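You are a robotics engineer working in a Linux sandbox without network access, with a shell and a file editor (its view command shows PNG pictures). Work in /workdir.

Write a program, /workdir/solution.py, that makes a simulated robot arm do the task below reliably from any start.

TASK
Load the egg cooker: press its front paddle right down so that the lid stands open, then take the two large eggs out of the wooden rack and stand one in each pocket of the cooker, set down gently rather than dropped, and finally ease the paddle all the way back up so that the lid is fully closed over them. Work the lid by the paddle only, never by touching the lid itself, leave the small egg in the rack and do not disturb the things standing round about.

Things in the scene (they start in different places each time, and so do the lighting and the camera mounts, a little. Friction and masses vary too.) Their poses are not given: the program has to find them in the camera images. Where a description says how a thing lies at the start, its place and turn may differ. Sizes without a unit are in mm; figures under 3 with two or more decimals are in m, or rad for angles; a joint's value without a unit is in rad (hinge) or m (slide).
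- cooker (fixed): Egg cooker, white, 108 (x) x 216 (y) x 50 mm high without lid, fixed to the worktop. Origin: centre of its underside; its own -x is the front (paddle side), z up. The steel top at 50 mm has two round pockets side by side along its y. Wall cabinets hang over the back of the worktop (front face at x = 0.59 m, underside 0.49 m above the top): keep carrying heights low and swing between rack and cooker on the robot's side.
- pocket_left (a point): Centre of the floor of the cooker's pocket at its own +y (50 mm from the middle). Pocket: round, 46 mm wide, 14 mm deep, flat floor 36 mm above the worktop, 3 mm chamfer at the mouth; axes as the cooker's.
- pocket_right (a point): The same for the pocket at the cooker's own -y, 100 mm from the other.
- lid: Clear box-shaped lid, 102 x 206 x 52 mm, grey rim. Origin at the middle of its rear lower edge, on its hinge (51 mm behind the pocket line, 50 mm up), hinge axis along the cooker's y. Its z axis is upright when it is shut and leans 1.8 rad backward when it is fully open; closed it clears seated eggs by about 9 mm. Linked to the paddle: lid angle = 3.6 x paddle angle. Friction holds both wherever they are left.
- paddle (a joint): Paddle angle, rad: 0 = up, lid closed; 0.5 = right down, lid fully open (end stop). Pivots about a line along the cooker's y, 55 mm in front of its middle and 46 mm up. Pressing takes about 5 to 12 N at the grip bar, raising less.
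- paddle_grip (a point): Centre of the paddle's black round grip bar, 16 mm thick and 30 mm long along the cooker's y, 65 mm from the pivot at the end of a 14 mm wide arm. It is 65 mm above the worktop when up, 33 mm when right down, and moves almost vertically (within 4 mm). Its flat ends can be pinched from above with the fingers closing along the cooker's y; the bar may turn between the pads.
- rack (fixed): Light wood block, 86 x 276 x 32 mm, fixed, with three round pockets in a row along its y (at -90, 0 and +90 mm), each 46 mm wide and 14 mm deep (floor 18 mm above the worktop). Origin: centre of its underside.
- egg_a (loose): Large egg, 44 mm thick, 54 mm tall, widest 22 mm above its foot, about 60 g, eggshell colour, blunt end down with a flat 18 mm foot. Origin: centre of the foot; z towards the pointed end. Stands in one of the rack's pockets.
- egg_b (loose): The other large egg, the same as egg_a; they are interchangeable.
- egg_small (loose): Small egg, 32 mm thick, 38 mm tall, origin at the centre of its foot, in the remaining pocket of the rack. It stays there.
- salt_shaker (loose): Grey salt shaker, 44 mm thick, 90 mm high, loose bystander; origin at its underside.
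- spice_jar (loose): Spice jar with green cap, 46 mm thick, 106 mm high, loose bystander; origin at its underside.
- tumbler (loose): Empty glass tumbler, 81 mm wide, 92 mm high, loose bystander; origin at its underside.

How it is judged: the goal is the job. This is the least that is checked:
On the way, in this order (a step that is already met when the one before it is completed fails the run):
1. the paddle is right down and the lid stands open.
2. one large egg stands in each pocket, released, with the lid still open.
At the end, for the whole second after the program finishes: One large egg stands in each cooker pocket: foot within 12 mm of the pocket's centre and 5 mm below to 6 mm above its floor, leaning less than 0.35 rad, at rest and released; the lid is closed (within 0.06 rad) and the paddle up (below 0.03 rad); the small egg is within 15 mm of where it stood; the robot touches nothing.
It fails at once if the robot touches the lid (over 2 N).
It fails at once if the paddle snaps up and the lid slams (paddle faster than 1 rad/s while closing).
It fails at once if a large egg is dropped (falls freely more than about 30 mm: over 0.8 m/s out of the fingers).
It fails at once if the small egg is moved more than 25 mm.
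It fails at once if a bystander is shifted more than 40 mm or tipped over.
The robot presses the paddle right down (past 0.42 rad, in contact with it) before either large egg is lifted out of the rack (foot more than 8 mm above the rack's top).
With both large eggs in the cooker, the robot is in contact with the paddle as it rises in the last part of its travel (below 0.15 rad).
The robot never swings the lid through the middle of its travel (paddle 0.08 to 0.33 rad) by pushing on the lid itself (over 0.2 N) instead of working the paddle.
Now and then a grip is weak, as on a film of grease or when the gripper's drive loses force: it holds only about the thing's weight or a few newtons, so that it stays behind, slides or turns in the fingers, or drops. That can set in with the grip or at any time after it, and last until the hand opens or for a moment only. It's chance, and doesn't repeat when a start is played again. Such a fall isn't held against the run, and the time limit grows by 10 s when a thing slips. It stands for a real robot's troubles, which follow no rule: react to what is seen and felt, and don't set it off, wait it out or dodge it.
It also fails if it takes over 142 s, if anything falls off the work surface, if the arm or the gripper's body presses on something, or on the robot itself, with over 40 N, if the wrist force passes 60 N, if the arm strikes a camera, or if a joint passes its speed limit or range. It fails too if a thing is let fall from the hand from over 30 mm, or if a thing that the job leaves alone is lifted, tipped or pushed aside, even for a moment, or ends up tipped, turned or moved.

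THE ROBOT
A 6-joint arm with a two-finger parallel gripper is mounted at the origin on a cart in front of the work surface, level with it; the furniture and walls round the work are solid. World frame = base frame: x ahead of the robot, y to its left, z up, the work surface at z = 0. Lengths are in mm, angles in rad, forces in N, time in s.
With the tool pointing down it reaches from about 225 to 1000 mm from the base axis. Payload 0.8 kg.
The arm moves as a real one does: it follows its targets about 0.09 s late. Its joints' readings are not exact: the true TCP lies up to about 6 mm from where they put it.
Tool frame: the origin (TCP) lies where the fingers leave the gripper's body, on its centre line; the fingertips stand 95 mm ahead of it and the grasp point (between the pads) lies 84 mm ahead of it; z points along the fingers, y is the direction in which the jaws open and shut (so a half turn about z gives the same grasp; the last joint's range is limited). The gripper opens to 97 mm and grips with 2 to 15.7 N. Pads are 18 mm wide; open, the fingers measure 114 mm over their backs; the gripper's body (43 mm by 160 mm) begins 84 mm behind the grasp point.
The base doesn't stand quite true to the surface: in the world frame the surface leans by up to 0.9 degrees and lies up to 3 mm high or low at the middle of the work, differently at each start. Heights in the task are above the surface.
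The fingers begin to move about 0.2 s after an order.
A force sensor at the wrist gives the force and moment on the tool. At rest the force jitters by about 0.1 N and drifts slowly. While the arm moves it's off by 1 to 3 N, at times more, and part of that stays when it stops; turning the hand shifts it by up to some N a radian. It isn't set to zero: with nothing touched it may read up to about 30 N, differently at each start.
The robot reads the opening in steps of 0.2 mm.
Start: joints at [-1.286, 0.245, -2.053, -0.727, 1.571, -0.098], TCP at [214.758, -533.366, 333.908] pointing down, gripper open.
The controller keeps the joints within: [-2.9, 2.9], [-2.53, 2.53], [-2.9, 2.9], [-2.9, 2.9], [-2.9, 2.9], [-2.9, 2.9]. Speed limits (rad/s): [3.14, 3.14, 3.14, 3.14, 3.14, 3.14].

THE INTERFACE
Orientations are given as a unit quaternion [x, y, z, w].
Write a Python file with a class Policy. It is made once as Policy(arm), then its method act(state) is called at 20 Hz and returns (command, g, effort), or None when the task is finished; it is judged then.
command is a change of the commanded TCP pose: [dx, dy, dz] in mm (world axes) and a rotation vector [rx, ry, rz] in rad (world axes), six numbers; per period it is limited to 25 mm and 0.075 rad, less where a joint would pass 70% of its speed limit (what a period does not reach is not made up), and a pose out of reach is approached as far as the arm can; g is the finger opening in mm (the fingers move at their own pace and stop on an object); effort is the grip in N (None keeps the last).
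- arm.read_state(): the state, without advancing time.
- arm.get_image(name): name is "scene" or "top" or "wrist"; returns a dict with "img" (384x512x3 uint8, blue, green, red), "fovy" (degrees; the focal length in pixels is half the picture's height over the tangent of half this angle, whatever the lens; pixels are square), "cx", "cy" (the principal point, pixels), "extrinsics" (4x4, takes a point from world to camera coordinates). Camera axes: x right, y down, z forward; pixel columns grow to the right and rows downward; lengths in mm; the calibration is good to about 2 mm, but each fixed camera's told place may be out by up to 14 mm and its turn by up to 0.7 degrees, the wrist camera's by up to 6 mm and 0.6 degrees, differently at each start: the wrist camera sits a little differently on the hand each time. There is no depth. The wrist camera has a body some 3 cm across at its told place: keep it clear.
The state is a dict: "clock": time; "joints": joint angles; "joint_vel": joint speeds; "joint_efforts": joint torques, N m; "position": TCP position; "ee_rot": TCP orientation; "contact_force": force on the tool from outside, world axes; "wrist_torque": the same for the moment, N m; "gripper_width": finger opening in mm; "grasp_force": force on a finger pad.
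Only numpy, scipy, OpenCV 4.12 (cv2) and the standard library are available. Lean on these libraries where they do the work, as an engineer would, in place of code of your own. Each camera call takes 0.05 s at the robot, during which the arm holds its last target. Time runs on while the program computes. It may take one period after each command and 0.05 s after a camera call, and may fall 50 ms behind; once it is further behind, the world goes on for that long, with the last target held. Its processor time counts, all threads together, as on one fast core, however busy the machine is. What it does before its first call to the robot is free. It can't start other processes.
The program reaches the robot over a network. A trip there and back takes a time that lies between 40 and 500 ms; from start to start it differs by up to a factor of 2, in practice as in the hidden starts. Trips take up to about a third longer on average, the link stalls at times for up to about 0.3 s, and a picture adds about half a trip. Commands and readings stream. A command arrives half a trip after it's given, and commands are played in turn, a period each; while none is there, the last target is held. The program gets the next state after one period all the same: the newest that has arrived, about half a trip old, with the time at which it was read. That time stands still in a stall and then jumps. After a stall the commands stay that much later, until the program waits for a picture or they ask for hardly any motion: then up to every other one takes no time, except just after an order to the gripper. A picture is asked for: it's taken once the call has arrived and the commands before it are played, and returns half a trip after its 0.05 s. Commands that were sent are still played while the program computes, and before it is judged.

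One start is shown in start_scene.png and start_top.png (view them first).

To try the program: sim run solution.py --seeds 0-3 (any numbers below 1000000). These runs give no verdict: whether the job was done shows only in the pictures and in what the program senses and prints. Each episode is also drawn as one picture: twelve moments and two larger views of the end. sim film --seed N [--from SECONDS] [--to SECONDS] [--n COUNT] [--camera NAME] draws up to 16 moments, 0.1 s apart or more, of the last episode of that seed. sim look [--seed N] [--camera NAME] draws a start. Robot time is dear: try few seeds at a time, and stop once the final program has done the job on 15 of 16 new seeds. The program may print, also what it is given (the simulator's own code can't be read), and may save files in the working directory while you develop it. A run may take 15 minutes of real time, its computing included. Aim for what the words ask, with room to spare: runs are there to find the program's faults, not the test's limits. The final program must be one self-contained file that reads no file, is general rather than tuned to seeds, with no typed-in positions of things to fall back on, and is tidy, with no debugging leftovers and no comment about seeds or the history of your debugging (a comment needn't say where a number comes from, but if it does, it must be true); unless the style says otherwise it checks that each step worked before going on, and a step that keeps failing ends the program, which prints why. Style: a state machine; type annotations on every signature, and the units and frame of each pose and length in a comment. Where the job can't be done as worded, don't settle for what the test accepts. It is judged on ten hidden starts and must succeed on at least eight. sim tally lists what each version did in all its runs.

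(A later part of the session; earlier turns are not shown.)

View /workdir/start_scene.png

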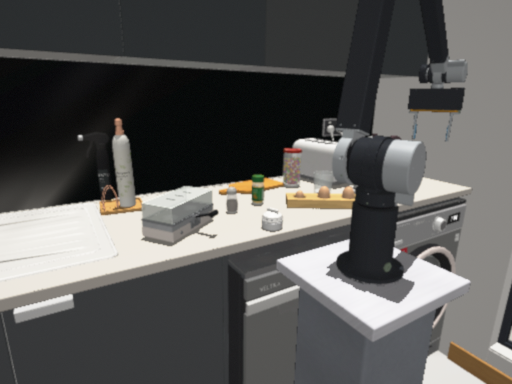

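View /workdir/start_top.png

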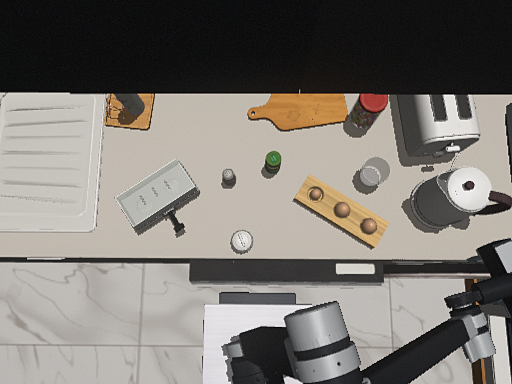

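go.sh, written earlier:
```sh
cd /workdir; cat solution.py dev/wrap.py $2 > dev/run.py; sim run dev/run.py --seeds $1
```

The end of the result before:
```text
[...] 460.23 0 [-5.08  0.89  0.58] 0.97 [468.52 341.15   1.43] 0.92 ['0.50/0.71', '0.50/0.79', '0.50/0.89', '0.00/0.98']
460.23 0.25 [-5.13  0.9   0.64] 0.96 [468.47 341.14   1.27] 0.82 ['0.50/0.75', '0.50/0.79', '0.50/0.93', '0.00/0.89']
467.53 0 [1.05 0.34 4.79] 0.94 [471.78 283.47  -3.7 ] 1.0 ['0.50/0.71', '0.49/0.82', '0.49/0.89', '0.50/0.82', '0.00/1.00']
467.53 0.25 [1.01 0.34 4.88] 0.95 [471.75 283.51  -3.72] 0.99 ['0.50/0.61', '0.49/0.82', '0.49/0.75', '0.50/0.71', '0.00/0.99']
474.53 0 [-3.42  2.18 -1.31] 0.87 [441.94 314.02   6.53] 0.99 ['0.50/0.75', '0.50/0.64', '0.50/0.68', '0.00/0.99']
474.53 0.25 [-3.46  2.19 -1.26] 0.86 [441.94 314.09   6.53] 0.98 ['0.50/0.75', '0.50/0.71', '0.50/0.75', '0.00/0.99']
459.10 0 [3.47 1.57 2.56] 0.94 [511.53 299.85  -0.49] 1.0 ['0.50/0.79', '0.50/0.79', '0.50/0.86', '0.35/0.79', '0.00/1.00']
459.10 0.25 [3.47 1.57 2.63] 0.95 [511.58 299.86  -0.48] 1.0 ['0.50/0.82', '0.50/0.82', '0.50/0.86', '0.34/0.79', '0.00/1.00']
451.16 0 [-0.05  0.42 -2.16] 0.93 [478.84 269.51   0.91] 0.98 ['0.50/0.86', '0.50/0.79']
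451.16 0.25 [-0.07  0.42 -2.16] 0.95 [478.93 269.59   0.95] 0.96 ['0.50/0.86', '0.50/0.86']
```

```bash
cd /workdir/dev; python3 - <<'E'
from ed import edit
edit(("quality > 0.55:","quality > 0.48:"))
E
cd ..; sim run solution.py --seeds 300-303; sim run solution.py --seeds 304-307
```

```text
seed 300: ran (76.53 s, 0.99 s of it while the program computed)
  peaks (forces smoothed over 0.04 s; joint_speed as a share of its limit): {'wrist_N': 19.77, 'joint_speed': 0.27}
  printed:
     75.1 s  done: both eggs stand in the cooker and the lid is shut
seed 301: ran (62.83 s, 0.75 s of it while the program computed)
  peaks (forces smoothed over 0.04 s; joint_speed as a share of its limit): {'wrist_N': 12.77, 'joint_speed': 0.24}
  printed:
     23.0 s  no large egg where one was expected
     25.0 s  no large egg where one was expected
     31.8 s  no large egg where one was expected
     33.7 s  no large egg where one was expected
     40.3 s  no large egg where one was expected
     42.2 s  no large egg where one was expected
     49.8 s  no large egg where one was expected
     51.8 s  no large egg where one was expected
     59.3 s  no large egg where one was expected
     61.3 s  no large egg where one was expected
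     61.3 s  giving up in FIND_EGG: too many attempts
seed 302: ran (75.9 s, 1.02 s of it while the program computed)
  peaks (forces smoothed over 0.04 s; joint_speed as a share of its limit): {'wrist_N': 19.66, 'joint_speed': 0.29}
  printed:
     74.5 s  done: both eggs stand in the cooker and the lid is shut
seed 303: ran (83.63 s, 1.04 s of it while the program computed)
  peaks (forces smoothed over 0.04 s; joint_speed as a share of its limit): {'wrist_N': 21.39, 'joint_speed': 0.3}
  printed:
     82.1 s  done: both eggs stand in the cooker and the lid is shut
seed 300 drawn, picture: /workdir/pics/film_35_300.png
seed 301 drawn, picture: /workdir/pics/film_35_301.png
seed 302 drawn, picture: /workdir/pics/film_35_302.png
seed 303 drawn, picture: /workdir/pics/film_35_303.png
4 run
seed 304: ran (79.79 s, 0.78 s of it while the program computed)
  peaks (forces smoothed over 0.04 s; joint_speed as a share of its limit): {'wrist_N': 22.19, 'joint_speed': 0.3}
  printed:
     78.2 s  done: both eggs stand in the cooker and the lid is shut
seed 305: ran (80.21 s, 0.78 s of it while the program computed)
  peaks (forces smoothed over 0.04 s; joint_speed as a share of its limit): {'wrist_N': 31.85, 'joint_speed': 0.3}
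  printed:
     78.7 s  done: both eggs stand in the cooker and the lid is shut
seed 306: ran (72.45 s, 0.63 s of it while the program computed)
  peaks (forces smoothed over 0.04 s; joint_speed as a share of its limit): {'wrist_N': 21.27, 'joint_speed': 0.32}
  printed:
     71.0 s  done: both eggs stand in the cooker and the lid is shut
seed 307: ran (72.38 s, 0.74 s of it while the program computed)
  peaks (forces smoothed over 0.04 s; joint_speed as a share of its limit): {'wrist_N': 19.13, 'joint_speed': 0.39}
  printed:
     71.0 s  done: both eggs stand in the cooker and the lid is shut
seed 304 drawn, picture: /workdir/pics/film_39_304.png
seed 305 drawn, picture: /workdir/pics/film_39_305.png
seed 306 drawn, picture: /workdir/pics/film_39_306.png
seed 307 drawn, picture: /workdir/pics/film_39_307.png
4 run
```

```bash
cd /workdir; printf '\nMAX_VISITS[State.SEARCH]=0\n' > dev/short.py; sh dev/go.sh 301 dev/short.py; f=$(ls -t data/*.txt|head -1); tail -1 $f; cat > dev/t7.py <<'E'
import pickle,sys; sys.path.insert(0,'.')
from solution import *
f=sys.argv[1];w=float(open(f).read().split()[-1]);p,l=pickle.load(open(f[:-3]+'pkl','rb'));o=[]
for k in ['2']+list(p)[-2:]:
    v=View(p[k][0],p[k][0]['extrinsics']); print(spot_eggs(v,w,40),np.histogram(v.yellow/w,np.arange(.4,1.2,.05))[0])
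    o.append(np.hstack([p[k][0]['img']]+[cv2.cvtColor((x*255).clip(0,255).astype(np.uint8),8) for x in (v.yellow/w*.8,1.*(cv2.medianBlur(egg_feature(v,w),3)>-.12))]))
cv2.imwrite('dev/m.png',np.vstack(o))
E
python3 dev/t7.py $f
```

View /workdir/dev/m.png

```text
seed 301: ran (26.63 s, 0.58 s of it while the program computed)
  peaks (forces smoothed over 0.04 s; joint_speed as a share of its limit): {'wrist_N': 13.36, 'joint_speed': 0.24}
  printed:
     23.2 s  no large egg where one was expected
     25.1 s  no large egg where one was expected
     25.1 s  giving up in SEARCH: too many attempts
    id 440.98
seed 301 drawn, picture: /workdir/pics/film_40_301.png
1 run
rack [ 474.03 -204.42   -2.72] cooker [495.63 273.83  -3.12] toperr [ -1.21 -14.44   2.72] wood 0.40535831451416016 0.45920130610466003
[] [  243   383   419   480   277   189   447  2381  3230  1988  3133  8915
 12390  2307   105]
[] [  761   842   404   174   127   130   424  2518  3573  2263  2812  7299
 11705  2681   441]
[] [  495   581   350   158    98   150   636  2841  3451  1645  2579  7559
 13193  4779   382]
```

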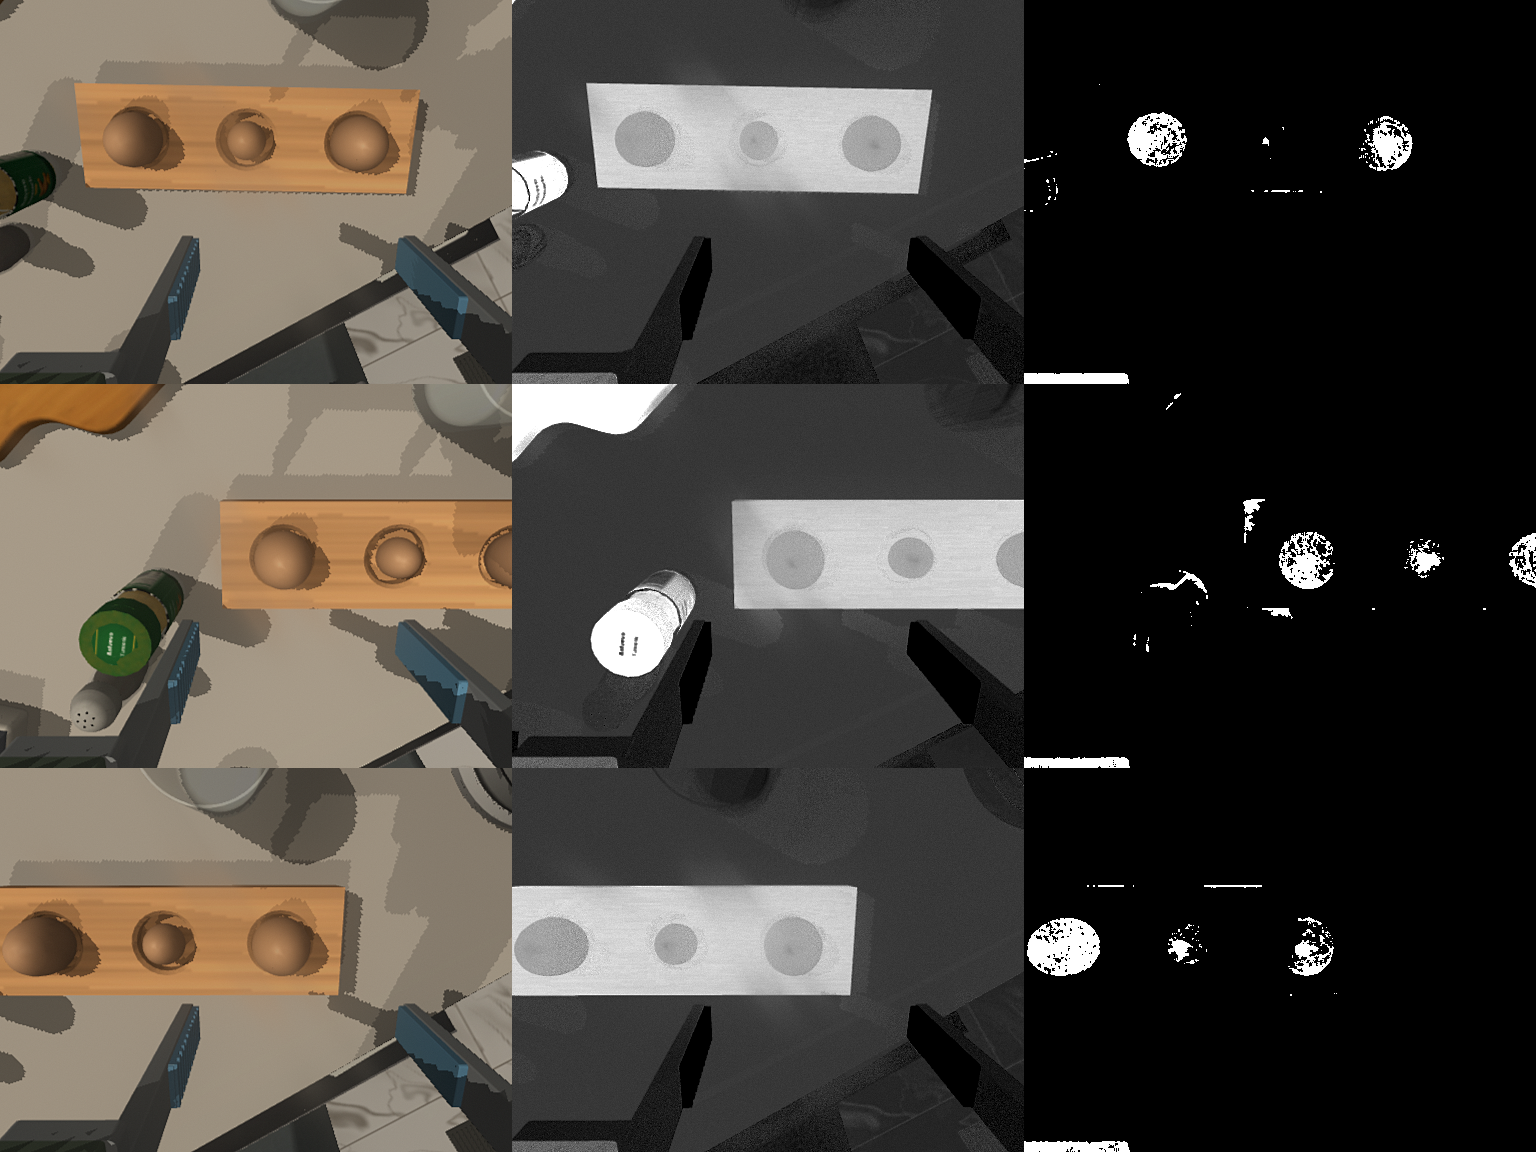

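```bash
cd /workdir/dev; python3 - <<'E'
from ed import edit
import re
edit(('''def wood_colour(view: View, rack: Frame) -> float:
    """The rack's level in the view's `yellow` feature."""
    margins = lattice((-34, 34), range(-120, 121, 10), [RACK_TOP])  # mm, rack frame
    return float(np.median(sample(view.yellow, view.project(apply(rack, margins)))))
''','''def learn_colours(view: View, rack: Frame) -> Colours:
    """The colours of eggshell and wood, from a view of the full rack."""
    shells = (RACK_SEATS[:, None] + lattice((-6, 0, 6), (-6, 0, 6), [0])).reshape(-1, 3)
    margins = lattice((-34, 34), range(-120, 121, 10), [RACK_TOP])  # both mm, rack frame
    return Colours(*(float(np.median(sample(view.yellow, view.project(apply(rack, points)))))
                     for points in (shells, margins)))
'''),
('''class View:''','''class Colours(NamedTuple):
    """Levels of View.yellow in one camera."""

    egg: float
    wood: float


class View:'''),
("Iterator, Optional","Iterator, NamedTuple, Optional"),
('''    return np.interp(view.yellow / wood, (0.05, 0.68, 1.0), (-0.3, 0, -0.3)).astype(np.float32)''',
'''    levels = (0.03, colours.egg, colours.wood)
    return np.interp(view.yellow, levels, (-0.3, 0, -0.3)).astype(np.float32)'''),
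("    mask = (cv2.medianBlur(egg_feature(view, wood), 3) > -0.12).astype(np.uint8)","    mask = cv2.medianBlur((egg_feature(view, wood) > -0.14).astype(np.uint8), 5)"),
("self.wood_top = self.wood_wrist = 0.0  # the rack's colour in each camera","self.wood_top = self.wood_wrist = Colours(0.0, 0.0)  # top and wrist camera"),
('''        view = yield from self.robot.look()
        centres = self.loose_eggs''','''        view = yield from self.robot.look()
        seat = min(apply(self.rack, RACK_SEATS), key=lambda point: apart(point, lead))
        if apart(seat, lead) < 30:
            self.egg, quality = fit_egg([view], self.wood_wrist, frame(seat), 2, 0.1)
            if quality > 0.7 and lean(self.egg[:3, 2]) < 0.15:
                self.egg = frame((*self.egg[:2, 3], seat[2]))
                self.leads = [other for other in self.leads if apart(other, seat) > 30]
                return State.PICK
        centres = self.loose_eggs'''),
('''        seat = min(apply(self.rack, RACK_SEATS), key=lambda point: apart(point, centre))
        if apart(seat, centre) < 10:
            self.egg, quality = fit_egg([view], self.wood_wrist, frame(seat), 2, 0.1)
            if quality > 0.8 and lean(self.egg[:3, 2]) < 0.15:
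                self.egg = frame((*self.egg[:2, 3], seat[2]))
                return State.PICK
''',''),
("def loose_eggs(self, view: View, wood: float","def loose_eggs(self, view: View, colours: Colours"))
s=open('../solution.py').read()
s=s.replace("wood_colour(","learn_colours(").replace("wood_top","top_colours").replace("wood_wrist","colours").replace(", wood: float",", colours: Colours")
s=re.sub(r", wood([,)])",r", colours\1",s)
open('../solution.py','w').write(s)
E
sed -i 's/s.wood_top/s.top_colours/; s/s.wood_wrist/s.colours/' wrap.py
cd ..; awk 'length>100' solution.py; python3 -m pyflakes solution.py; python3 - <<'E'
import pickle,glob,re
from solution import *
np.set_printoptions(precision=2,suppress=True,linewidth=200)
d=pickle.load(open('dev/p0.pkl','rb'))['top'];o=[]
for f in sorted(glob.glob('dev/looks/*')):
    d['img']=cv2.imread(f); v=View(d,d['extrinsics']); r=find_rack(v); c=learn_colours(v,r); o.append([int(f[10:-4]),*c,c[1]-c[0],len(spot_eggs(v,c,40))])
o=np.array(o);print(o.min(0),o.max(0),o[o[:,3].argsort()[:5]],sep='\n')
for f in ['431.59','460.23','467.53','474.53','459.10','440.98']:
    p,l=pickle.load(open(f'data/{f}.pkl','rb')); V=lambda k:View(p[k][0],p[k][0]['extrinsics']); v=V('2')
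    r,q=fit_pose([(v,v.yellow.clip(.1,.5))],RACK,find_rack(V('0')),(20,20,6,.01,.01,.05),(50,30,12,5,2)); c=learn_colours(v,r)
    print(f,np.array(c),len(spot_eggs(v,c,40)),np.array([[egg_scale(v,c,s),fit_egg([v],c,frame(s),2,.1)[1]] for s in apply(r,RACK_SEATS)]).ravel())
E
```

```text
[1.   0.25 0.36 0.1  2.  ]
[259.     0.37   0.5    0.19   6.  ]
[[245.     0.29   0.39   0.1    5.  ]
 [226.     0.37   0.47   0.1    4.  ]
 [242.     0.28   0.38   0.1    3.  ]
 [209.     0.27   0.37   0.1    3.  ]
 [214.     0.28   0.38   0.1    3.  ]]
431.59 [0.4  0.55] 3 [1.   1.   0.72 0.6  1.   1.  ]
460.23 [0.35 0.52] 3 [0.72 0.39 1.   1.   1.   1.  ]
467.53 [0.35 0.49] 3 [1.   1.   1.   1.   0.72 0.22]
474.53 [0.32 0.44] 3 [0.73 0.48 1.01 1.   1.   1.  ]
459.10 [0.39 0.53] 3 [1.   1.   1.   1.   0.71 0.27]
440.98 [0.37 0.46] 3 [1.   0.98 0.72 0.42 1.   1.  ]
```

```bash
cd /workdir/dev; python3 - <<'E'
from ed import edit
edit(("        if apart(seat, lead) < 30:","        if apart(seat, lead) < 30 < apart(seat, self.small_egg):"),
("for _ in range(6):\n        _, radius","for _ in range(10):\n        _, radius"),
('''        self.leads = [spot for spot in spots if within(SEARCH_AREA, spot)]
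''','''        lookalikes = [spot for spot in self.loose_eggs(self.top, self.top_colours, self.top_error)
                      if not within(RACK, local(self.rack, spot), (0, 0, 50))]
        self.leads = [spot for spot in spots if within(SEARCH_AREA, spot)
                      and all(apart(spot, other) > 30 for other in lookalikes)]
'''))
E
cd ..; python3 - <<'E'
import pickle,glob
from solution import *
d=pickle.load(open('dev/p0.pkl','rb'))['top']
for f in sorted(glob.glob('dev/looks/*')):
    d['img']=cv2.imread(f); v=View(d,d['extrinsics']); r=find_rack(v); c=learn_colours(v,r)
    x=[(s[:2].round(),local(r,s)[:2].round()) for s in spot_eggs(v,c,40) if min(apart(s,t) for t in apply(r,RACK_SEATS))>15]
    if x: print(f,x)
E
sim run solution.py --seeds 301; sim run solution.py --seeds 222;  sh dev/go.sh 104 dev/drop.py
```

```text
dev/looks/219.png [(array([772., -46.]), array([257., 309.])), (array([765., -82.]), array([270., 275.]))]
dev/looks/220.png [(array([ 754., -148.]), array([354., 123.])), (array([ 760., -190.]), array([370.,  83.])), (array([ 749., -102.]), array([338., 165.])), (array([ 188., -575.]), array([ -89., -432.])), (array([ -81., -579.]), array([-348., -503.]))]
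dev/looks/224.png [(array([ 752., -124.]), array([319., 167.])), (array([ 744., -196.]), array([337.,  97.]))]
dev/looks/226.png [(array([ 763., -187.]), array([220., 270.]))]
dev/looks/245.png [(array([ 785., -209.]), array([381., 132.])), (array([781., -94.]), array([325., 232.])), (array([772., -31.]), array([288., 285.])), (array([ 775., -254.]), array([393.,  87.]))]
dev/looks/248.png [(array([ 748., -138.]), array([304., 195.])), (array([ 748., -169.]), array([315., 167.]))]
dev/looks/257.png [(array([649., 384.]), array([ 64., 631.]))]
seed 301: ran (77.03 s, 0.77 s of it while the program computed)
  peaks (forces smoothed over 0.04 s; joint_speed as a share of its limit): {'wrist_N': 20.58, 'joint_speed': 0.29}
  printed:
     75.5 s  done: both eggs stand in the cooker and the lid is shut
seed 301 drawn, picture: /workdir/pics/film_41_301.png
1 run
seed 222: ran (77.12 s, 0.77 s of it while the program computed)
  peaks (forces smoothed over 0.04 s; joint_speed as a share of its limit): {'wrist_N': 20.87, 'joint_speed': 0.28}
  printed:
     75.7 s  done: both eggs stand in the cooker and the lid is shut
seed 222 drawn, picture: /workdir/pics/film_42_222.png
1 run
seed 104: ran (120.43 s, 1.62 s of it while the program computed)
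  peaks (forces smoothed over 0.04 s; joint_speed as a share of its limit): {'wrist_N': 21.86, 'joint_speed': 0.36}
  printed:
    TEST DROP 8 [ 408.6  -199.32  104.78   -0.46    0.      0.  ]
     32.6 s  the egg slipped out of the fingers
     55.7 s  the egg does not stand properly in its pocket
    118.8 s  done: both eggs stand in the cooker and the lid is shut
    id 435.31
seed 104 drawn, picture: /workdir/pics/film_43_104.png
1 run
```

```bash
cd /workdir; (sim run solution.py --seeds 400-403; sim run solution.py --seeds 404-407) | sed 's/(forces.*limit)//' | tee dev/final1.txt | grep -v drawn
```

```text
seed 400: ran (81.08 s, 0.9 s of it while the program computed)
  peaks : {'wrist_N': 21.84, 'joint_speed': 0.27}
  printed:
     79.6 s  done: both eggs stand in the cooker and the lid is shut
seed 401: stopped at 30.60 s: the arm or the gripper's body pressed on something with over 40 N (30.6 s, 0.57 s of it while the program computed)
  peaks : {'wrist_N': 44.57, 'joint_speed': 0.53}
seed 402: stopped at 30.66 s: the arm or the gripper's body pressed on something with over 40 N (30.66 s, 0.66 s of it while the program computed)
  peaks : {'wrist_N': 39.37, 'joint_speed': 0.5}
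seed 403: ran (88.88 s, 0.52 s of it while the program computed)
  peaks : {'wrist_N': 21.19, 'joint_speed': 0.51}
  printed:
     22.4 s  no large egg where one was expected
     24.0 s  no large egg where one was expected
     49.3 s  no large egg where one was expected
     50.7 s  no large egg where one was expected
     52.3 s  no large egg where one was expected
     87.3 s  done: both eggs stand in the cooker and the lid is shut
4 run
seed 404: stopped at 32.50 s: the arm or the gripper's body pressed on something with over 40 N (32.5 s, 0.72 s of it while the program computed)
  peaks : {'wrist_N': 43.96, 'joint_speed': 0.52}
  printed:
     23.9 s  no large egg where one was expected
seed 405: ran (80.37 s, 1.04 s of it while the program computed)
  peaks : {'wrist_N': 37.93, 'joint_speed': 0.31}
  printed:
     48.2 s  the grip on the egg did not hold
     78.9 s  done: both eggs stand in the cooker and the lid is shut
seed 406: ran (81.57 s, 0.86 s of it while the program computed)
  peaks : {'wrist_N': 41.42, 'joint_speed': 0.29}
  printed:
     80.0 s  done: both eggs stand in the cooker and the lid is shut
seed 407: stopped at 29.72 s: the arm or the gripper's body pressed on something with over 40 N (29.72 s, 0.8 s of it while the program computed)
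  peaks : {'wrist_N': 42.95, 'joint_speed': 0.52}
4 run
```

```bash
cd /workdir; sim film --seed 401 --from 17 --to 30.6 --n 16 --camera wrist; cp $(ls -t pics/part*|head -1) dev/m2.png;  cp pics/film_*_401.png dev/m.png
```

View /workdir/dev/m2.png

View /workdir/dev/m.png

```text
picture: /workdir/pics/part_3_401.png
```

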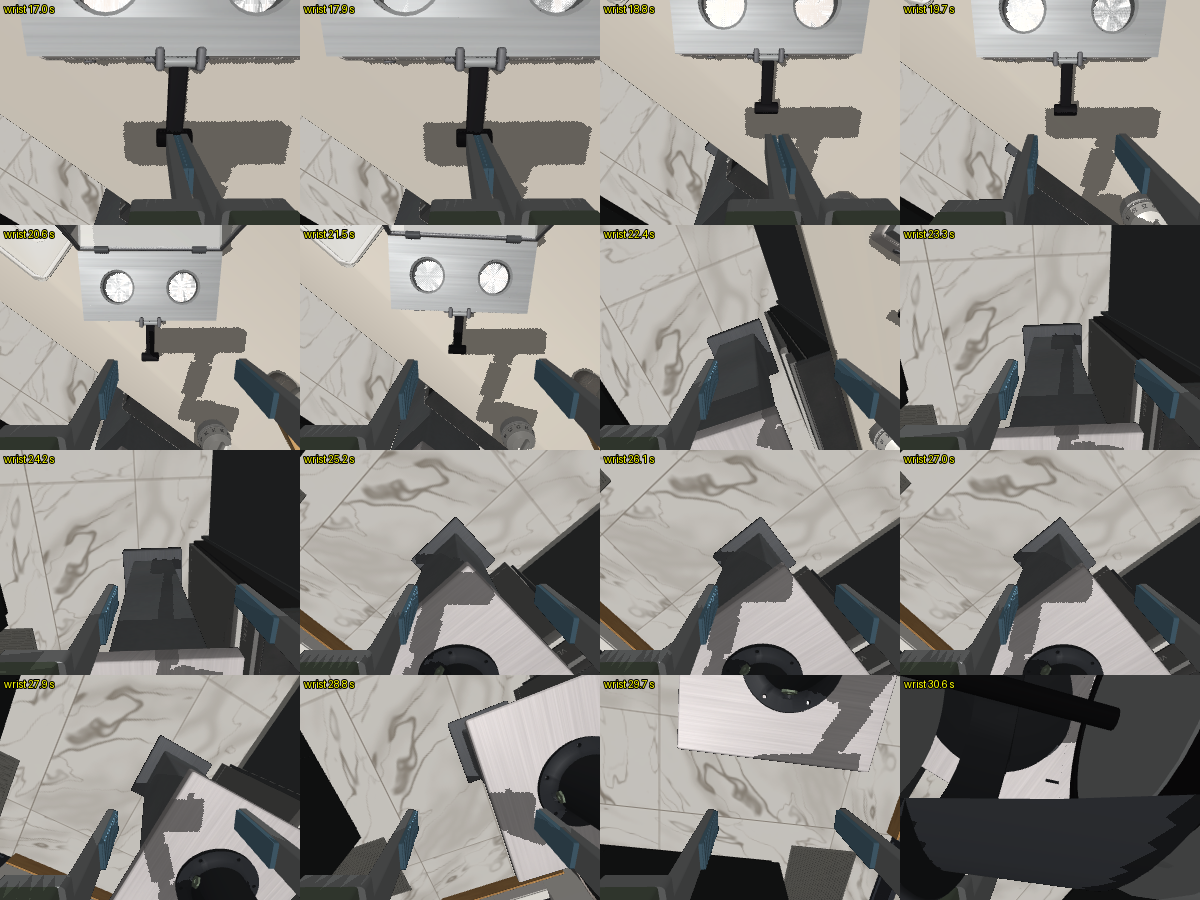

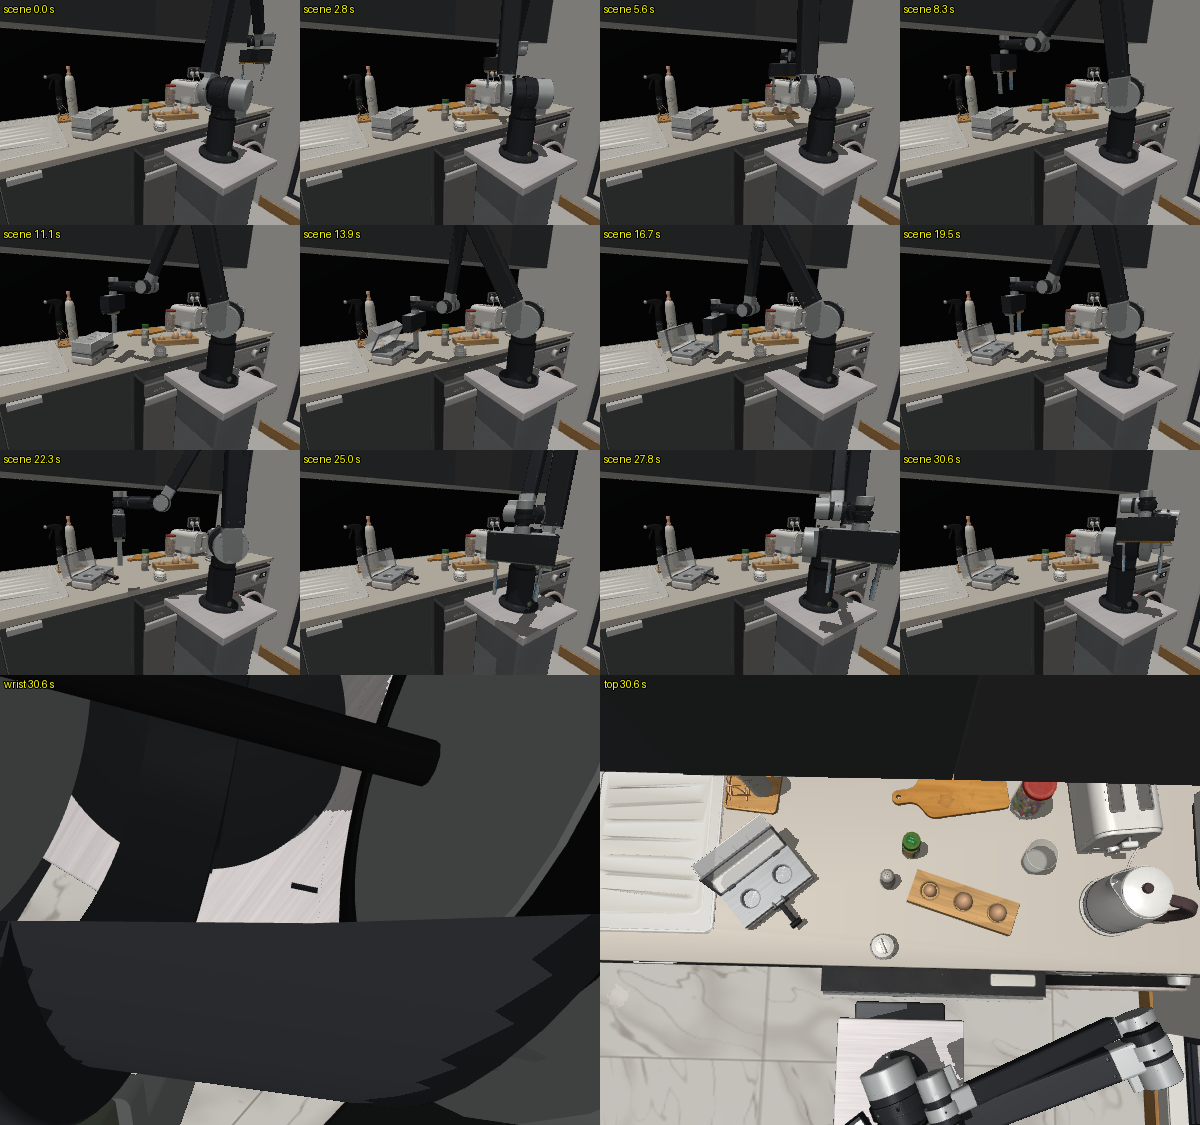

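```bash
cd /workdir/dev; python3 - <<'E'
from ed import edit
edit(('''        self.grey = image''','''        self.red = np.log(image[..., 2] / image[..., 1])
        self.grey = image'''),
('''        if 13 < radius * local(view.camera, centre)[2] / view.focal < 32:
''','''        ring = pixel + 0.7 * radius * np.c_[np.cos(CIRCLE), np.sin(CIRCLE)]
        brown = np.median(sample(view.red, ring)) > 0.15  # unlike the olive finger carriages
        if brown and 13 < radius * local(view.camera, centre)[2] / view.focal < 32:
'''),
("SEARCH_AREA = lattice((200, 700), (-600, 600), (-50, 150))  # mm, world: worktop within reach\n","SEARCH_AREA = lattice((200, 700), (-600, 600), (-50, 150))  # mm, world: scanned from above\nFETCH_AREA = lattice((290, 620), (-450, 550), (-50, 150))  # mm, world: the hand goes no further\n"),
('''            if all(apart(centre, other) > 25 for other in self.settled_eggs()):
''','''            settled = any(apart(centre, other) < 25 for other in self.settled_eggs())
            if within(FETCH_AREA, centre) and not settled:
'''),
('''if within(SEARCH_AREA, spot)
                      and all(''','''
                      if all('''),
('''        self.leads = self.loose_eggs(view, self.colours) + self.leads
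''','''        self.leads[:0] = [egg for egg in self.loose_eggs(view, self.colours)
                          if within(COOKER, local(self.cooker, egg), (0, 0, 50))]
'''))
E
cd ..; sed -i 's/ *$//' solution.py; python3 - <<'E'
import pickle,glob,re
from solution import *
for f in glob.glob('data/4*.pkl'):
    p,l=pickle.load(open(f,'rb')); V=lambda k:View(p[k][0],p[k][0]['extrinsics']); v=V('2')
    r,q=fit_pose([(v,v.yellow.clip(.1,.5))],RACK,find_rack(V('0')),(20,20,6,.01,.01,.05),(50,30,12,5,2)); c=learn_colours(v,r)
    print(f,[len(spot_eggs(V(k),c,45)) for k in list(p)[1:]],'carriage red',np.median(v.red[372:,:60]).round(2),'egg red',[float(np.median(sample(v.red,v.project(s+12*np.c_[np.cos(CIRCLE),np.sin(CIRCLE),CIRCLE*0]))).round(2)) for s in apply(r,RACK_SEATS)][1])
E
sh dev/go.sh 405-406;  for f in $(ls -tr data/*.txt|tail -2); do echo $f; grep -E -B2 "END (PICK|SET|OPEN|CLOSE|FIND|MEASURE_R)" $f | cut -c1-190| grep -v '^--'; sed -n 9p $f; done
```

```text
data/440.98.pkl [3, 3, 0, 0, 3, 3] carriage red -0.1 egg red 0.3199999928474426
data/474.53.pkl [3, 3, 0, 0, 0, 2, 2, 1, 2, 3, 1, 1, 1, 1, 2, 2, 2, 2, 2, 0] carriage red -0.02 egg red 0.27000001072883606
data/460.23.pkl [3, 3, 0, 0, 0, 3, 2, 3, 2, 1, 1, 1, 2, 2, 2, 2, 2, 0] carriage red -0.02 egg red 0.30000001192092896
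data/431.59.pkl [3, 3, 0, 0, 3, 2, 2, 2, 1, 1, 1, 3, 1, 1, 1, 2, 2, 2, 2, 2, 2, 2, 2, 2, 0] carriage red 0.02 egg red 0.33000001311302185
data/451.16.pkl [3, 3, 0, 0, 0, 3, 2, 0, 0, 2, 2, 1, 1, 1, 3, 2, 1, 3] carriage red -0.08 egg red 0.28999999165534973
data/467.53.pkl [3, 3, 0, 0, 3, 3, 1, 1, 1, 1, 1, 1, 1, 1, 1, 1, 1, 1, 2, 1, 2, 2, 2, 0] carriage red 0.0 egg red 0.30000001192092896
data/435.31.pkl [3, 3, 0, 0, 0, 3, 3, 3, 3, 3, 3, 1, 1, 1, 1, 1, 1, 1, 1, 1, 2, 1, 2, 2, 2, 0] carriage red -0.03 egg red 0.25999999046325684
data/459.10.pkl [3, 3, 0, 0, 3, 3, 3, 3, 1, 1, 1, 2, 1, 2, 2, 2, 2, 0] carriage red 0.0 egg red 0.3100000023841858
seed 405: ran (74.44 s, 0.96 s of it while the program computed)
  peaks (forces smoothed over 0.04 s; joint_speed as a share of its limit): {'wrist_N': 35.16, 'joint_speed': 0.31}
  printed:
     72.9 s  done: both eggs stand in the cooker and the lid is shut
    id 460.41
seed 406: ran (79.68 s, 0.79 s of it while the program computed)
  peaks (forces smoothed over 0.04 s; joint_speed as a share of its limit): {'wrist_N': 38.67, 'joint_speed': 0.3}
  printed:
     78.0 s  done: both eggs stand in the cooker and the lid is shut
    id 466.64
seed 405 drawn, picture: /workdir/pics/film_53_405.png
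seed 406 drawn, picture: /workdir/pics/film_53_406.png
2 run
data/460.41.txt
   fit n=336 [0.01 0.12 0.13] q=1.00
   fit n=336 [0.07 0.11 0.14] q=1.00
   END MEASURE_RACK peakF=1.9 paddle=0.000 held=[0. 0. 0.] [0. 0. 1.] egg=[0. 0. 0.] [0. 0. 1.] hand=[ 377.5  -217.09  164.99   -0.4     0.      0.  ]
   END MEASURE_COOKER peakF=1.7 paddle=0.000 held=[0. 0. 0.] [0. 0. 1.] egg=[0. 0. 0.] [0. 0. 1.] hand=[433.05 242.22 209.59   0.71   0.     0.  ]
9.2 OPEN_LID
   END OPEN_LID peakF=14.3 paddle=0.000 held=[0. 0. 0.] [0. 0. 1.] egg=[0. 0. 0.] [0. 0. 1.] hand=[376.85 217.46 142.     0.71   0.     0.  ]
   pic 6 wrist 23.1
   fit n=336 [-0.77  0.45  0.01  0.01 -0.04 -0.  ] q=1.00
   END FIND_EGG peakF=4.0 paddle=0.500 held=[0. 0. 0.] [0. 0. 1.] egg=[ 459.35 -120.43   37.4 ] [0. 0. 1.] hand=[ 446.43 -114.76  142.     -0.42    0.      0.  ]
   pic 7 wrist 28.8
   fit n=336 [ 0.2  -0.64  1.17  0.    0.01 -0.  ] q=0.88
   END PICK peakF=2.7 paddle=0.500 held=[ 0.08  0.09 88.03] [ 0.01 -0.   -1.  ] egg=[ 459.35 -120.43   37.4 ] [0. 0. 1.] hand=[ 459.35 -120.43   47.4    -0.42    0.      0.  ]
   pic 9 wrist 38.3
   fit n=336 [-0.58  0.57  0.06 -0.    0.03  0.  ] q=1.00
   END SET_DOWN peakF=10.6 paddle=0.500 held=[ 0.79  0.3  88.58] [-0.02  0.   -1.  ] egg=[436.78 334.47  55.34] [-0.02 -0.02  1.  ] hand=[435.54 334.26  53.81   0.71   0.     0.  ]
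   pic 11 wrist 43.5
   fit n=336 [-0.38  0.16 -0.99 -0.04 -0.04 -0.  ] q=1.00
   END FIND_EGG peakF=3.1 paddle=0.500 held=[ 0.79  0.3  88.58] [-0.02  0.   -1.  ] egg=[ 423.   -202.88   37.27] [0. 0. 1.] hand=[ 409.69 -196.92  142.     -0.42    0.      0.  ]
   pic 12 wrist 49.3
   fit n=336 [ 0.2  -0.56  0.08 -0.02 -0.01 -0.  ] q=0.89
   END PICK peakF=3.4 paddle=0.500 held=[ 0.06  0.22 89.19] [-0.01 -0.01 -1.  ] egg=[ 423.   -202.88   37.27] [0. 0. 1.] hand=[ 423.   -202.88   47.27   -0.42    0.      0.  ]
   pic 14 wrist 59.3
   fit n=336 [-0.17  0.58  0.16  0.    0.02  0.  ] q=1.00
   END SET_DOWN peakF=35.8 paddle=0.500 held=[ 0.74  0.52 88.95] [-0.02 -0.   -1.  ] egg=[501.79 258.22  55.93] [-0.01 -0.01  1.  ] hand=[500.31 258.37  54.77   0.71   0.     0.  ]
   END INSPECT peakF=37.0 paddle=0.500 held=[ 0.74  0.52 88.95] [-0.02 -0.   -1.  ] egg=[501.79 258.22  55.93] [-0.01 -0.01  1.  ] hand=[433.18 242.48 209.73   0.71   0.     0.  ]
61.6 CLOSE_LID
   END CLOSE_LID peakF=21.7 paddle=0.500 held=[ 0.74  0.52 88.95] [-0.02 -0.   -1.  ] egg=[501.79 258.22  55.93] [-0.01 -0.01  1.  ] hand=[379.08 221.57  58.03   0.71   0.     0.  ]
   fit n=8 [-7.98 15.98 -2.72  0.   -0.01 -0.02] q=1.00
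data/466.64.txt
   fit n=336 [ 0.02  0.   -0.14] q=1.00
   fit n=336 [ 0.05 -0.01  0.14] q=1.00
   END MEASURE_RACK peakF=3.0 paddle=0.000 held=[0. 0. 0.] [0. 0. 1.] egg=[0. 0. 0.] [0. 0. 1.] hand=[ 415.01 -159.27  164.97   -0.28    0.      0.  ]
   END MEASURE_COOKER peakF=1.1 paddle=0.000 held=[0. 0. 0.] [0. 0. 1.] egg=[0. 0. 0.] [0. 0. 1.] hand=[430.93 265.02 215.05   0.58   0.     0.  ]
10.4 OPEN_LID
   END OPEN_LID peakF=16.2 paddle=0.000 held=[0. 0. 0.] [0. 0. 1.] egg=[0. 0. 0.] [0. 0. 1.] hand=[369.64 248.73 142.     0.58   0.     0.  ]
   pic 6 wrist 24.1
   fit n=336 [ 0.77 -0.23  2.46  0.    0.05 -0.  ] q=1.00
   END FIND_EGG peakF=2.8 paddle=0.497 held=[0. 0. 0.] [0. 0. 1.] egg=[485.51 -70.4   39.95] [0. 0. 1.] hand=[470.35 -65.92 142.    -0.29   0.     0.  ]
   pic 7 wrist 30.4
   fit n=336 [-0.85 -0.25 -0.15 -0.01 -0.03 -0.  ] q=0.84
   END PICK peakF=3.0 paddle=0.497 held=[-1.12  0.17 89.38] [-0.03  0.   -1.  ] egg=[485.51 -70.4   39.95] [0. 0. 1.] hand=[485.51 -70.4   49.95  -0.29   0.     0.  ]
   pic 9 wrist 40.1
   fit n=336 [ 0.02 -0.08  0.22  0.01 -0.    0.  ] q=0.97
   END SET_DOWN peakF=40.0 paddle=0.497 held=[-0.67  0.21 88.51] [ 0. -0. -1.] egg=[443.31 357.72  61.83] [-0.  0.  1.] hand=[443.49 358.16  60.06   0.58   0.     0.  ]
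   pic 11 wrist 46.0
   fit n=336 [-0.06  0.32  0.72  0.01  0.04 -0.  ] q=1.00
   END FIND_EGG peakF=3.2 paddle=0.493 held=[-0.67  0.21 88.51] [ 0. -0. -1.] egg=[ 433.62 -242.46   40.21] [0. 0. 1.] hand=[ 419.3  -238.53  142.     -0.29    0.      0.  ]
   pic 12 wrist 52.2
   fit n=336 [-0.73 -0.15 -1.05 -0.01 -0.03  0.  ] q=0.87
   END PICK peakF=2.8 paddle=0.493 held=[-1.04  0.11 90.26] [-0.03 -0.   -1.  ] egg=[ 433.62 -242.46   40.21] [0. 0. 1.] hand=[ 433.62 -242.46   50.21   -0.29    0.      0.  ]
   pic 14 wrist 63.1
   fit n=336 [-0.31  0.17  0.3   0.02  0.03  0.  ] q=0.93
   END SET_DOWN peakF=7.5 paddle=0.493 held=[-0.37  0.21 89.52] [-0.02 -0.01 -1.  ] egg=[498.47 273.81  60.52] [-0.02 -0.    1.  ] hand=[498.43 274.6   59.86   0.58   0.     0.  ]
   END INSPECT peakF=2.1 paddle=0.490 held=[-0.37  0.21 89.52] [-0.02 -0.01 -1.  ] egg=[498.47 273.81  60.52] [-0.02 -0.    1.  ] hand=[430.71 265.2  214.96   0.58   0.     0.  ]
65.6 CLOSE_LID
   END CLOSE_LID peakF=23.0 paddle=0.490 held=[-0.37  0.21 89.52] [-0.02 -0.01 -1.  ] egg=[498.47 273.81  60.52] [-0.02 -0.    1.  ] hand=[372.74 252.38  65.02   0.58   0.     0.  ]
   fit n=8 [-3.63 -0.31  0.1  -0.    0.01 -0.01] q=1.00
```

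```bash
cd /workdir; python3 dev/tr.py 466.64 36 40.8 3; python3 dev/tr.py 460.41 56 60 3
```

```text
36.02 SET_DOWN cmd 62.3 z 76.5 dxy [0.7 0.4] F [0. 0. 0.] g 0.0 w 43.1 gf 14.0
36.23 SET_DOWN cmd 62.3 z 70.0 dxy [0.2 0.1] F [-0.3  0.2  0.6] g 0.0 w 43.1 gf 14.0
36.38 SET_DOWN cmd 62.3 z 66.2 dxy [ 0. -0.] F [ 0.5 -0.4  0.3] g 0.0 w 43.1 gf 14.0
36.55 SET_DOWN cmd 62.3 z 63.5 dxy [-0.1 -0.1] F [ 0.1  0.2 -0.2] g 0.0 w 43.1 gf 14.0
36.68 SET_DOWN cmd 62.2 z 63.0 dxy [-0.1 -0.1] F [ 0.2  0.1 -0.2] g 0.0 w 43.1 gf 14.0
36.82 SET_DOWN cmd 62.0 z 63.0 dxy [-0.1 -0.1] F [ 0.  -0.  -0.1] g 0.0 w 43.1 gf 14.0
36.99 SET_DOWN cmd 61.7 z 63.0 dxy [-0.1 -0.1] F [-0.  -0.1 -0.1] g 0.0 w 43.1 gf 14.0
37.12 SET_DOWN cmd 61.5 z 63.0 dxy [-0.1 -0.1] F [-0.1 -0.  -0.1] g 0.0 w 43.1 gf 14.0
37.28 SET_DOWN cmd 61.3 z 63.1 dxy [-0.1 -0.1] F [ 0.4 -0.  -0.1] g 0.0 w 43.1 gf 14.0
37.45 SET_DOWN cmd 61.1 z 63.1 dxy [ 0. -0.] F [ 0. -0.  0.] g 0.0 w 43.1 gf 14.0
37.58 SET_DOWN cmd 60.9 z 62.4 dxy [-0.1 -0.1] F [-0.1 -0.2 -0.4] g 0.0 w 43.1 gf 14.0
37.75 SET_DOWN cmd 60.7 z 62.1 dxy [-0.  -0.1] F [ 0.1 -0.2 -0.1] g 0.0 w 43.1 gf 14.0
37.89 SET_DOWN cmd 60.5 z 62.0 dxy [-0.  -0.1] F [-0.  -0.2 -0.2] g 0.0 w 43.1 gf 14.0
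38.03 SET_DOWN cmd 60.3 z 61.9 dxy [-0.  -0.1] F [-0.1 -0.1  0.1] g 0.0 w 43.1 gf 14.0
38.21 SET_DOWN cmd 60.1 z 61.8 dxy [ 0.1 -0. ] F [-0.1 -0.5  1.4] g 0.0 w 43.1 gf 14.0
38.36 SET_DOWN cmd 60.1 z 61.8 dxy [0.1 0. ] F [-0.5 -0.5  2.8] g 64.0 w 43.1 gf 14.0
38.50 SET_DOWN cmd 60.1 z 61.8 dxy [ 0.3 -0.1] F [-0.9 -0.1  4.6] g 64.0 w 43.1 gf 14.0
38.63 SET_DOWN cmd 60.1 z 61.7 dxy [ 0.4 -0.1] F [-1.6 -0.2  6.9] g 64.0 w 43.1 gf 14.0
38.79 SET_DOWN cmd 60.1 z 61.7 dxy [ 0.5 -0.1] F [-1.5 -0.6  7.4] g 64.0 w 43.1 gf 14.0
38.96 SET_DOWN cmd 60.1 z 61.0 dxy [ 0.1 -0.4] F [ 0.2 -0.5 -0.1] g 64.0 w 50.1 gf 0.0
39.08 SET_DOWN cmd 60.1 z 61.1 dxy [ 2.  -3.4] F [ -5.1 -21.8  31.4] g 64.0 w 62.3 gf 15.3
39.17 SET_DOWN cmd 60.1 z 61.0 dxy [ 2.4 -4. ] F [ -6.9 -20.3  32.8] g 64.0 w 63.6 gf 16.0
39.41 SET_DOWN cmd 60.1 z 61.0 dxy [ 2.5 -4.1] F [ -7.3 -20.2  32.9] g 64.0 w 63.8 gf 16.2
40.26 INSPECT cmd 71.1 z 61.0 dxy [ 2.5 -4.1] F [ -7.2 -20.5  32.9] g 64.0 w 63.8 gf 16.2
40.42 INSPECT cmd 96.3 z 61.0 dxy [ 2.5 -4.1] F [ -7.  -20.3  32.9] g 64.0 w 63.8 gf 16.2
40.55 INSPECT cmd 123.5 z 61.0 dxy [ 2.5 -4.1] F [ -7.1 -20.4  32.9] g 64.0 w 63.8 gf 16.2
40.73 INSPECT cmd 140.6 z 61.1 dxy [ 2.4 -4.1] F [ -0.9 -13.7  17.6] g 64.0 w 63.8 gf 8.6
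56.00 SET_DOWN cmd 57.2 z 58.9 dxy [ 0. -0.] F [0. 0. 0.] g 0.0 w 42.7 gf 14.0
56.16 SET_DOWN cmd 57.0 z 58.6 dxy [ 0.  -0.1] F [0.4 0.1 0.6] g 0.0 w 42.7 gf 14.0
56.28 SET_DOWN cmd 56.8 z 58.1 dxy [-0.  -0.1] F [0.2 0.2 0.4] g 0.0 w 42.7 gf 14.0
56.45 SET_DOWN cmd 56.6 z 57.9 dxy [-0.  -0.1] F [0.  0.1 0.5] g 0.0 w 42.7 gf 14.0
56.60 SET_DOWN cmd 56.4 z 57.7 dxy [ 0. -0.] F [0.1 0.1 0.5] g 0.0 w 42.7 gf 14.0
56.74 SET_DOWN cmd 56.2 z 57.6 dxy [ 0. -0.] F [-0.   0.1  0.5] g 0.0 w 42.7 gf 14.0
56.90 SET_DOWN cmd 56.0 z 57.4 dxy [ 0. -0.] F [-0.   0.1  0.6] g 0.0 w 42.7 gf 14.0
57.07 SET_DOWN cmd 55.7 z 57.1 dxy [ 0.1 -0. ] F [-0.2  0.1  0.5] g 0.0 w 42.7 gf 14.0
57.22 SET_DOWN cmd 55.5 z 56.9 dxy [ 0.1 -0. ] F [ 0.2 -0.1  0.6] g 0.0 w 42.7 gf 14.0
57.37 SET_DOWN cmd 55.3 z 56.7 dxy [ 0.1 -0. ] F [0.1 0.1 0.5] g 0.0 w 42.7 gf 14.0
57.48 SET_DOWN cmd 55.1 z 56.6 dxy [ 0.1 -0. ] F [0.2 0.2 0.5] g 0.0 w 42.7 gf 14.0
57.65 SET_DOWN cmd 54.9 z 56.4 dxy [ 0.3 -0.4] F [-0.2  0.2  1.2] g 0.0 w 42.7 gf 14.0
57.79 SET_DOWN cmd 54.8 z 56.4 dxy [ 0.4 -0.4] F [-0.4  0.2  2.5] g 64.0 w 42.7 gf 14.0
57.93 SET_DOWN cmd 54.8 z 56.3 dxy [ 0.4 -0.4] F [-0.9  0.2  4.1] g 64.0 w 42.7 gf 14.0
58.09 SET_DOWN cmd 54.8 z 56.3 dxy [ 0.5 -0.3] F [-1.8 -0.1  6.6] g 64.0 w 42.7 gf 14.0
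58.25 SET_DOWN cmd 54.8 z 56.3 dxy [ 0.5 -0.3] F [-2.  -0.2  7.2] g 64.0 w 42.7 gf 14.0
58.40 SET_DOWN cmd 54.8 z 55.5 dxy [-0.  -0.6] F [0.1 0.1 1. ] g 64.0 w 50.9 gf 0.0
58.56 SET_DOWN cmd 54.8 z 55.1 dxy [-1.3  0.2] F [-17.8   4.9  26.9] g 64.0 w 63.3 gf 13.2
58.70 SET_DOWN cmd 54.8 z 55.1 dxy [-1.4  0.3] F [-19.2   5.2  29.4] g 64.0 w 63.8 gf 14.4
59.39 INSPECT cmd 56.0 z 55.1 dxy [-1.4  0.3] F [-19.3   5.3  29.6] g 64.0 w 63.8 gf 14.5
59.55 INSPECT cmd 72.1 z 55.1 dxy [-1.4  0.3] F [-19.5   5.3  29.6] g 64.0 w 63.8 gf 14.5
59.70 INSPECT cmd 98.4 z 55.1 dxy [-1.4  0.3] F [-19.3   5.3  29.5] g 64.0 w 63.8 gf 14.5
59.82 INSPECT cmd 124.7 z 55.3 dxy [-1.6 -1. ] F [ 0.9 -0.9  0.7] g 64.0 w 63.8 gf 0.0
59.97 INSPECT cmd 140.7 z 69.5 dxy [-3.7 -1.8] F [-0.7 -0.7  1. ] g 64.0 w 64.0 gf 0.0
```

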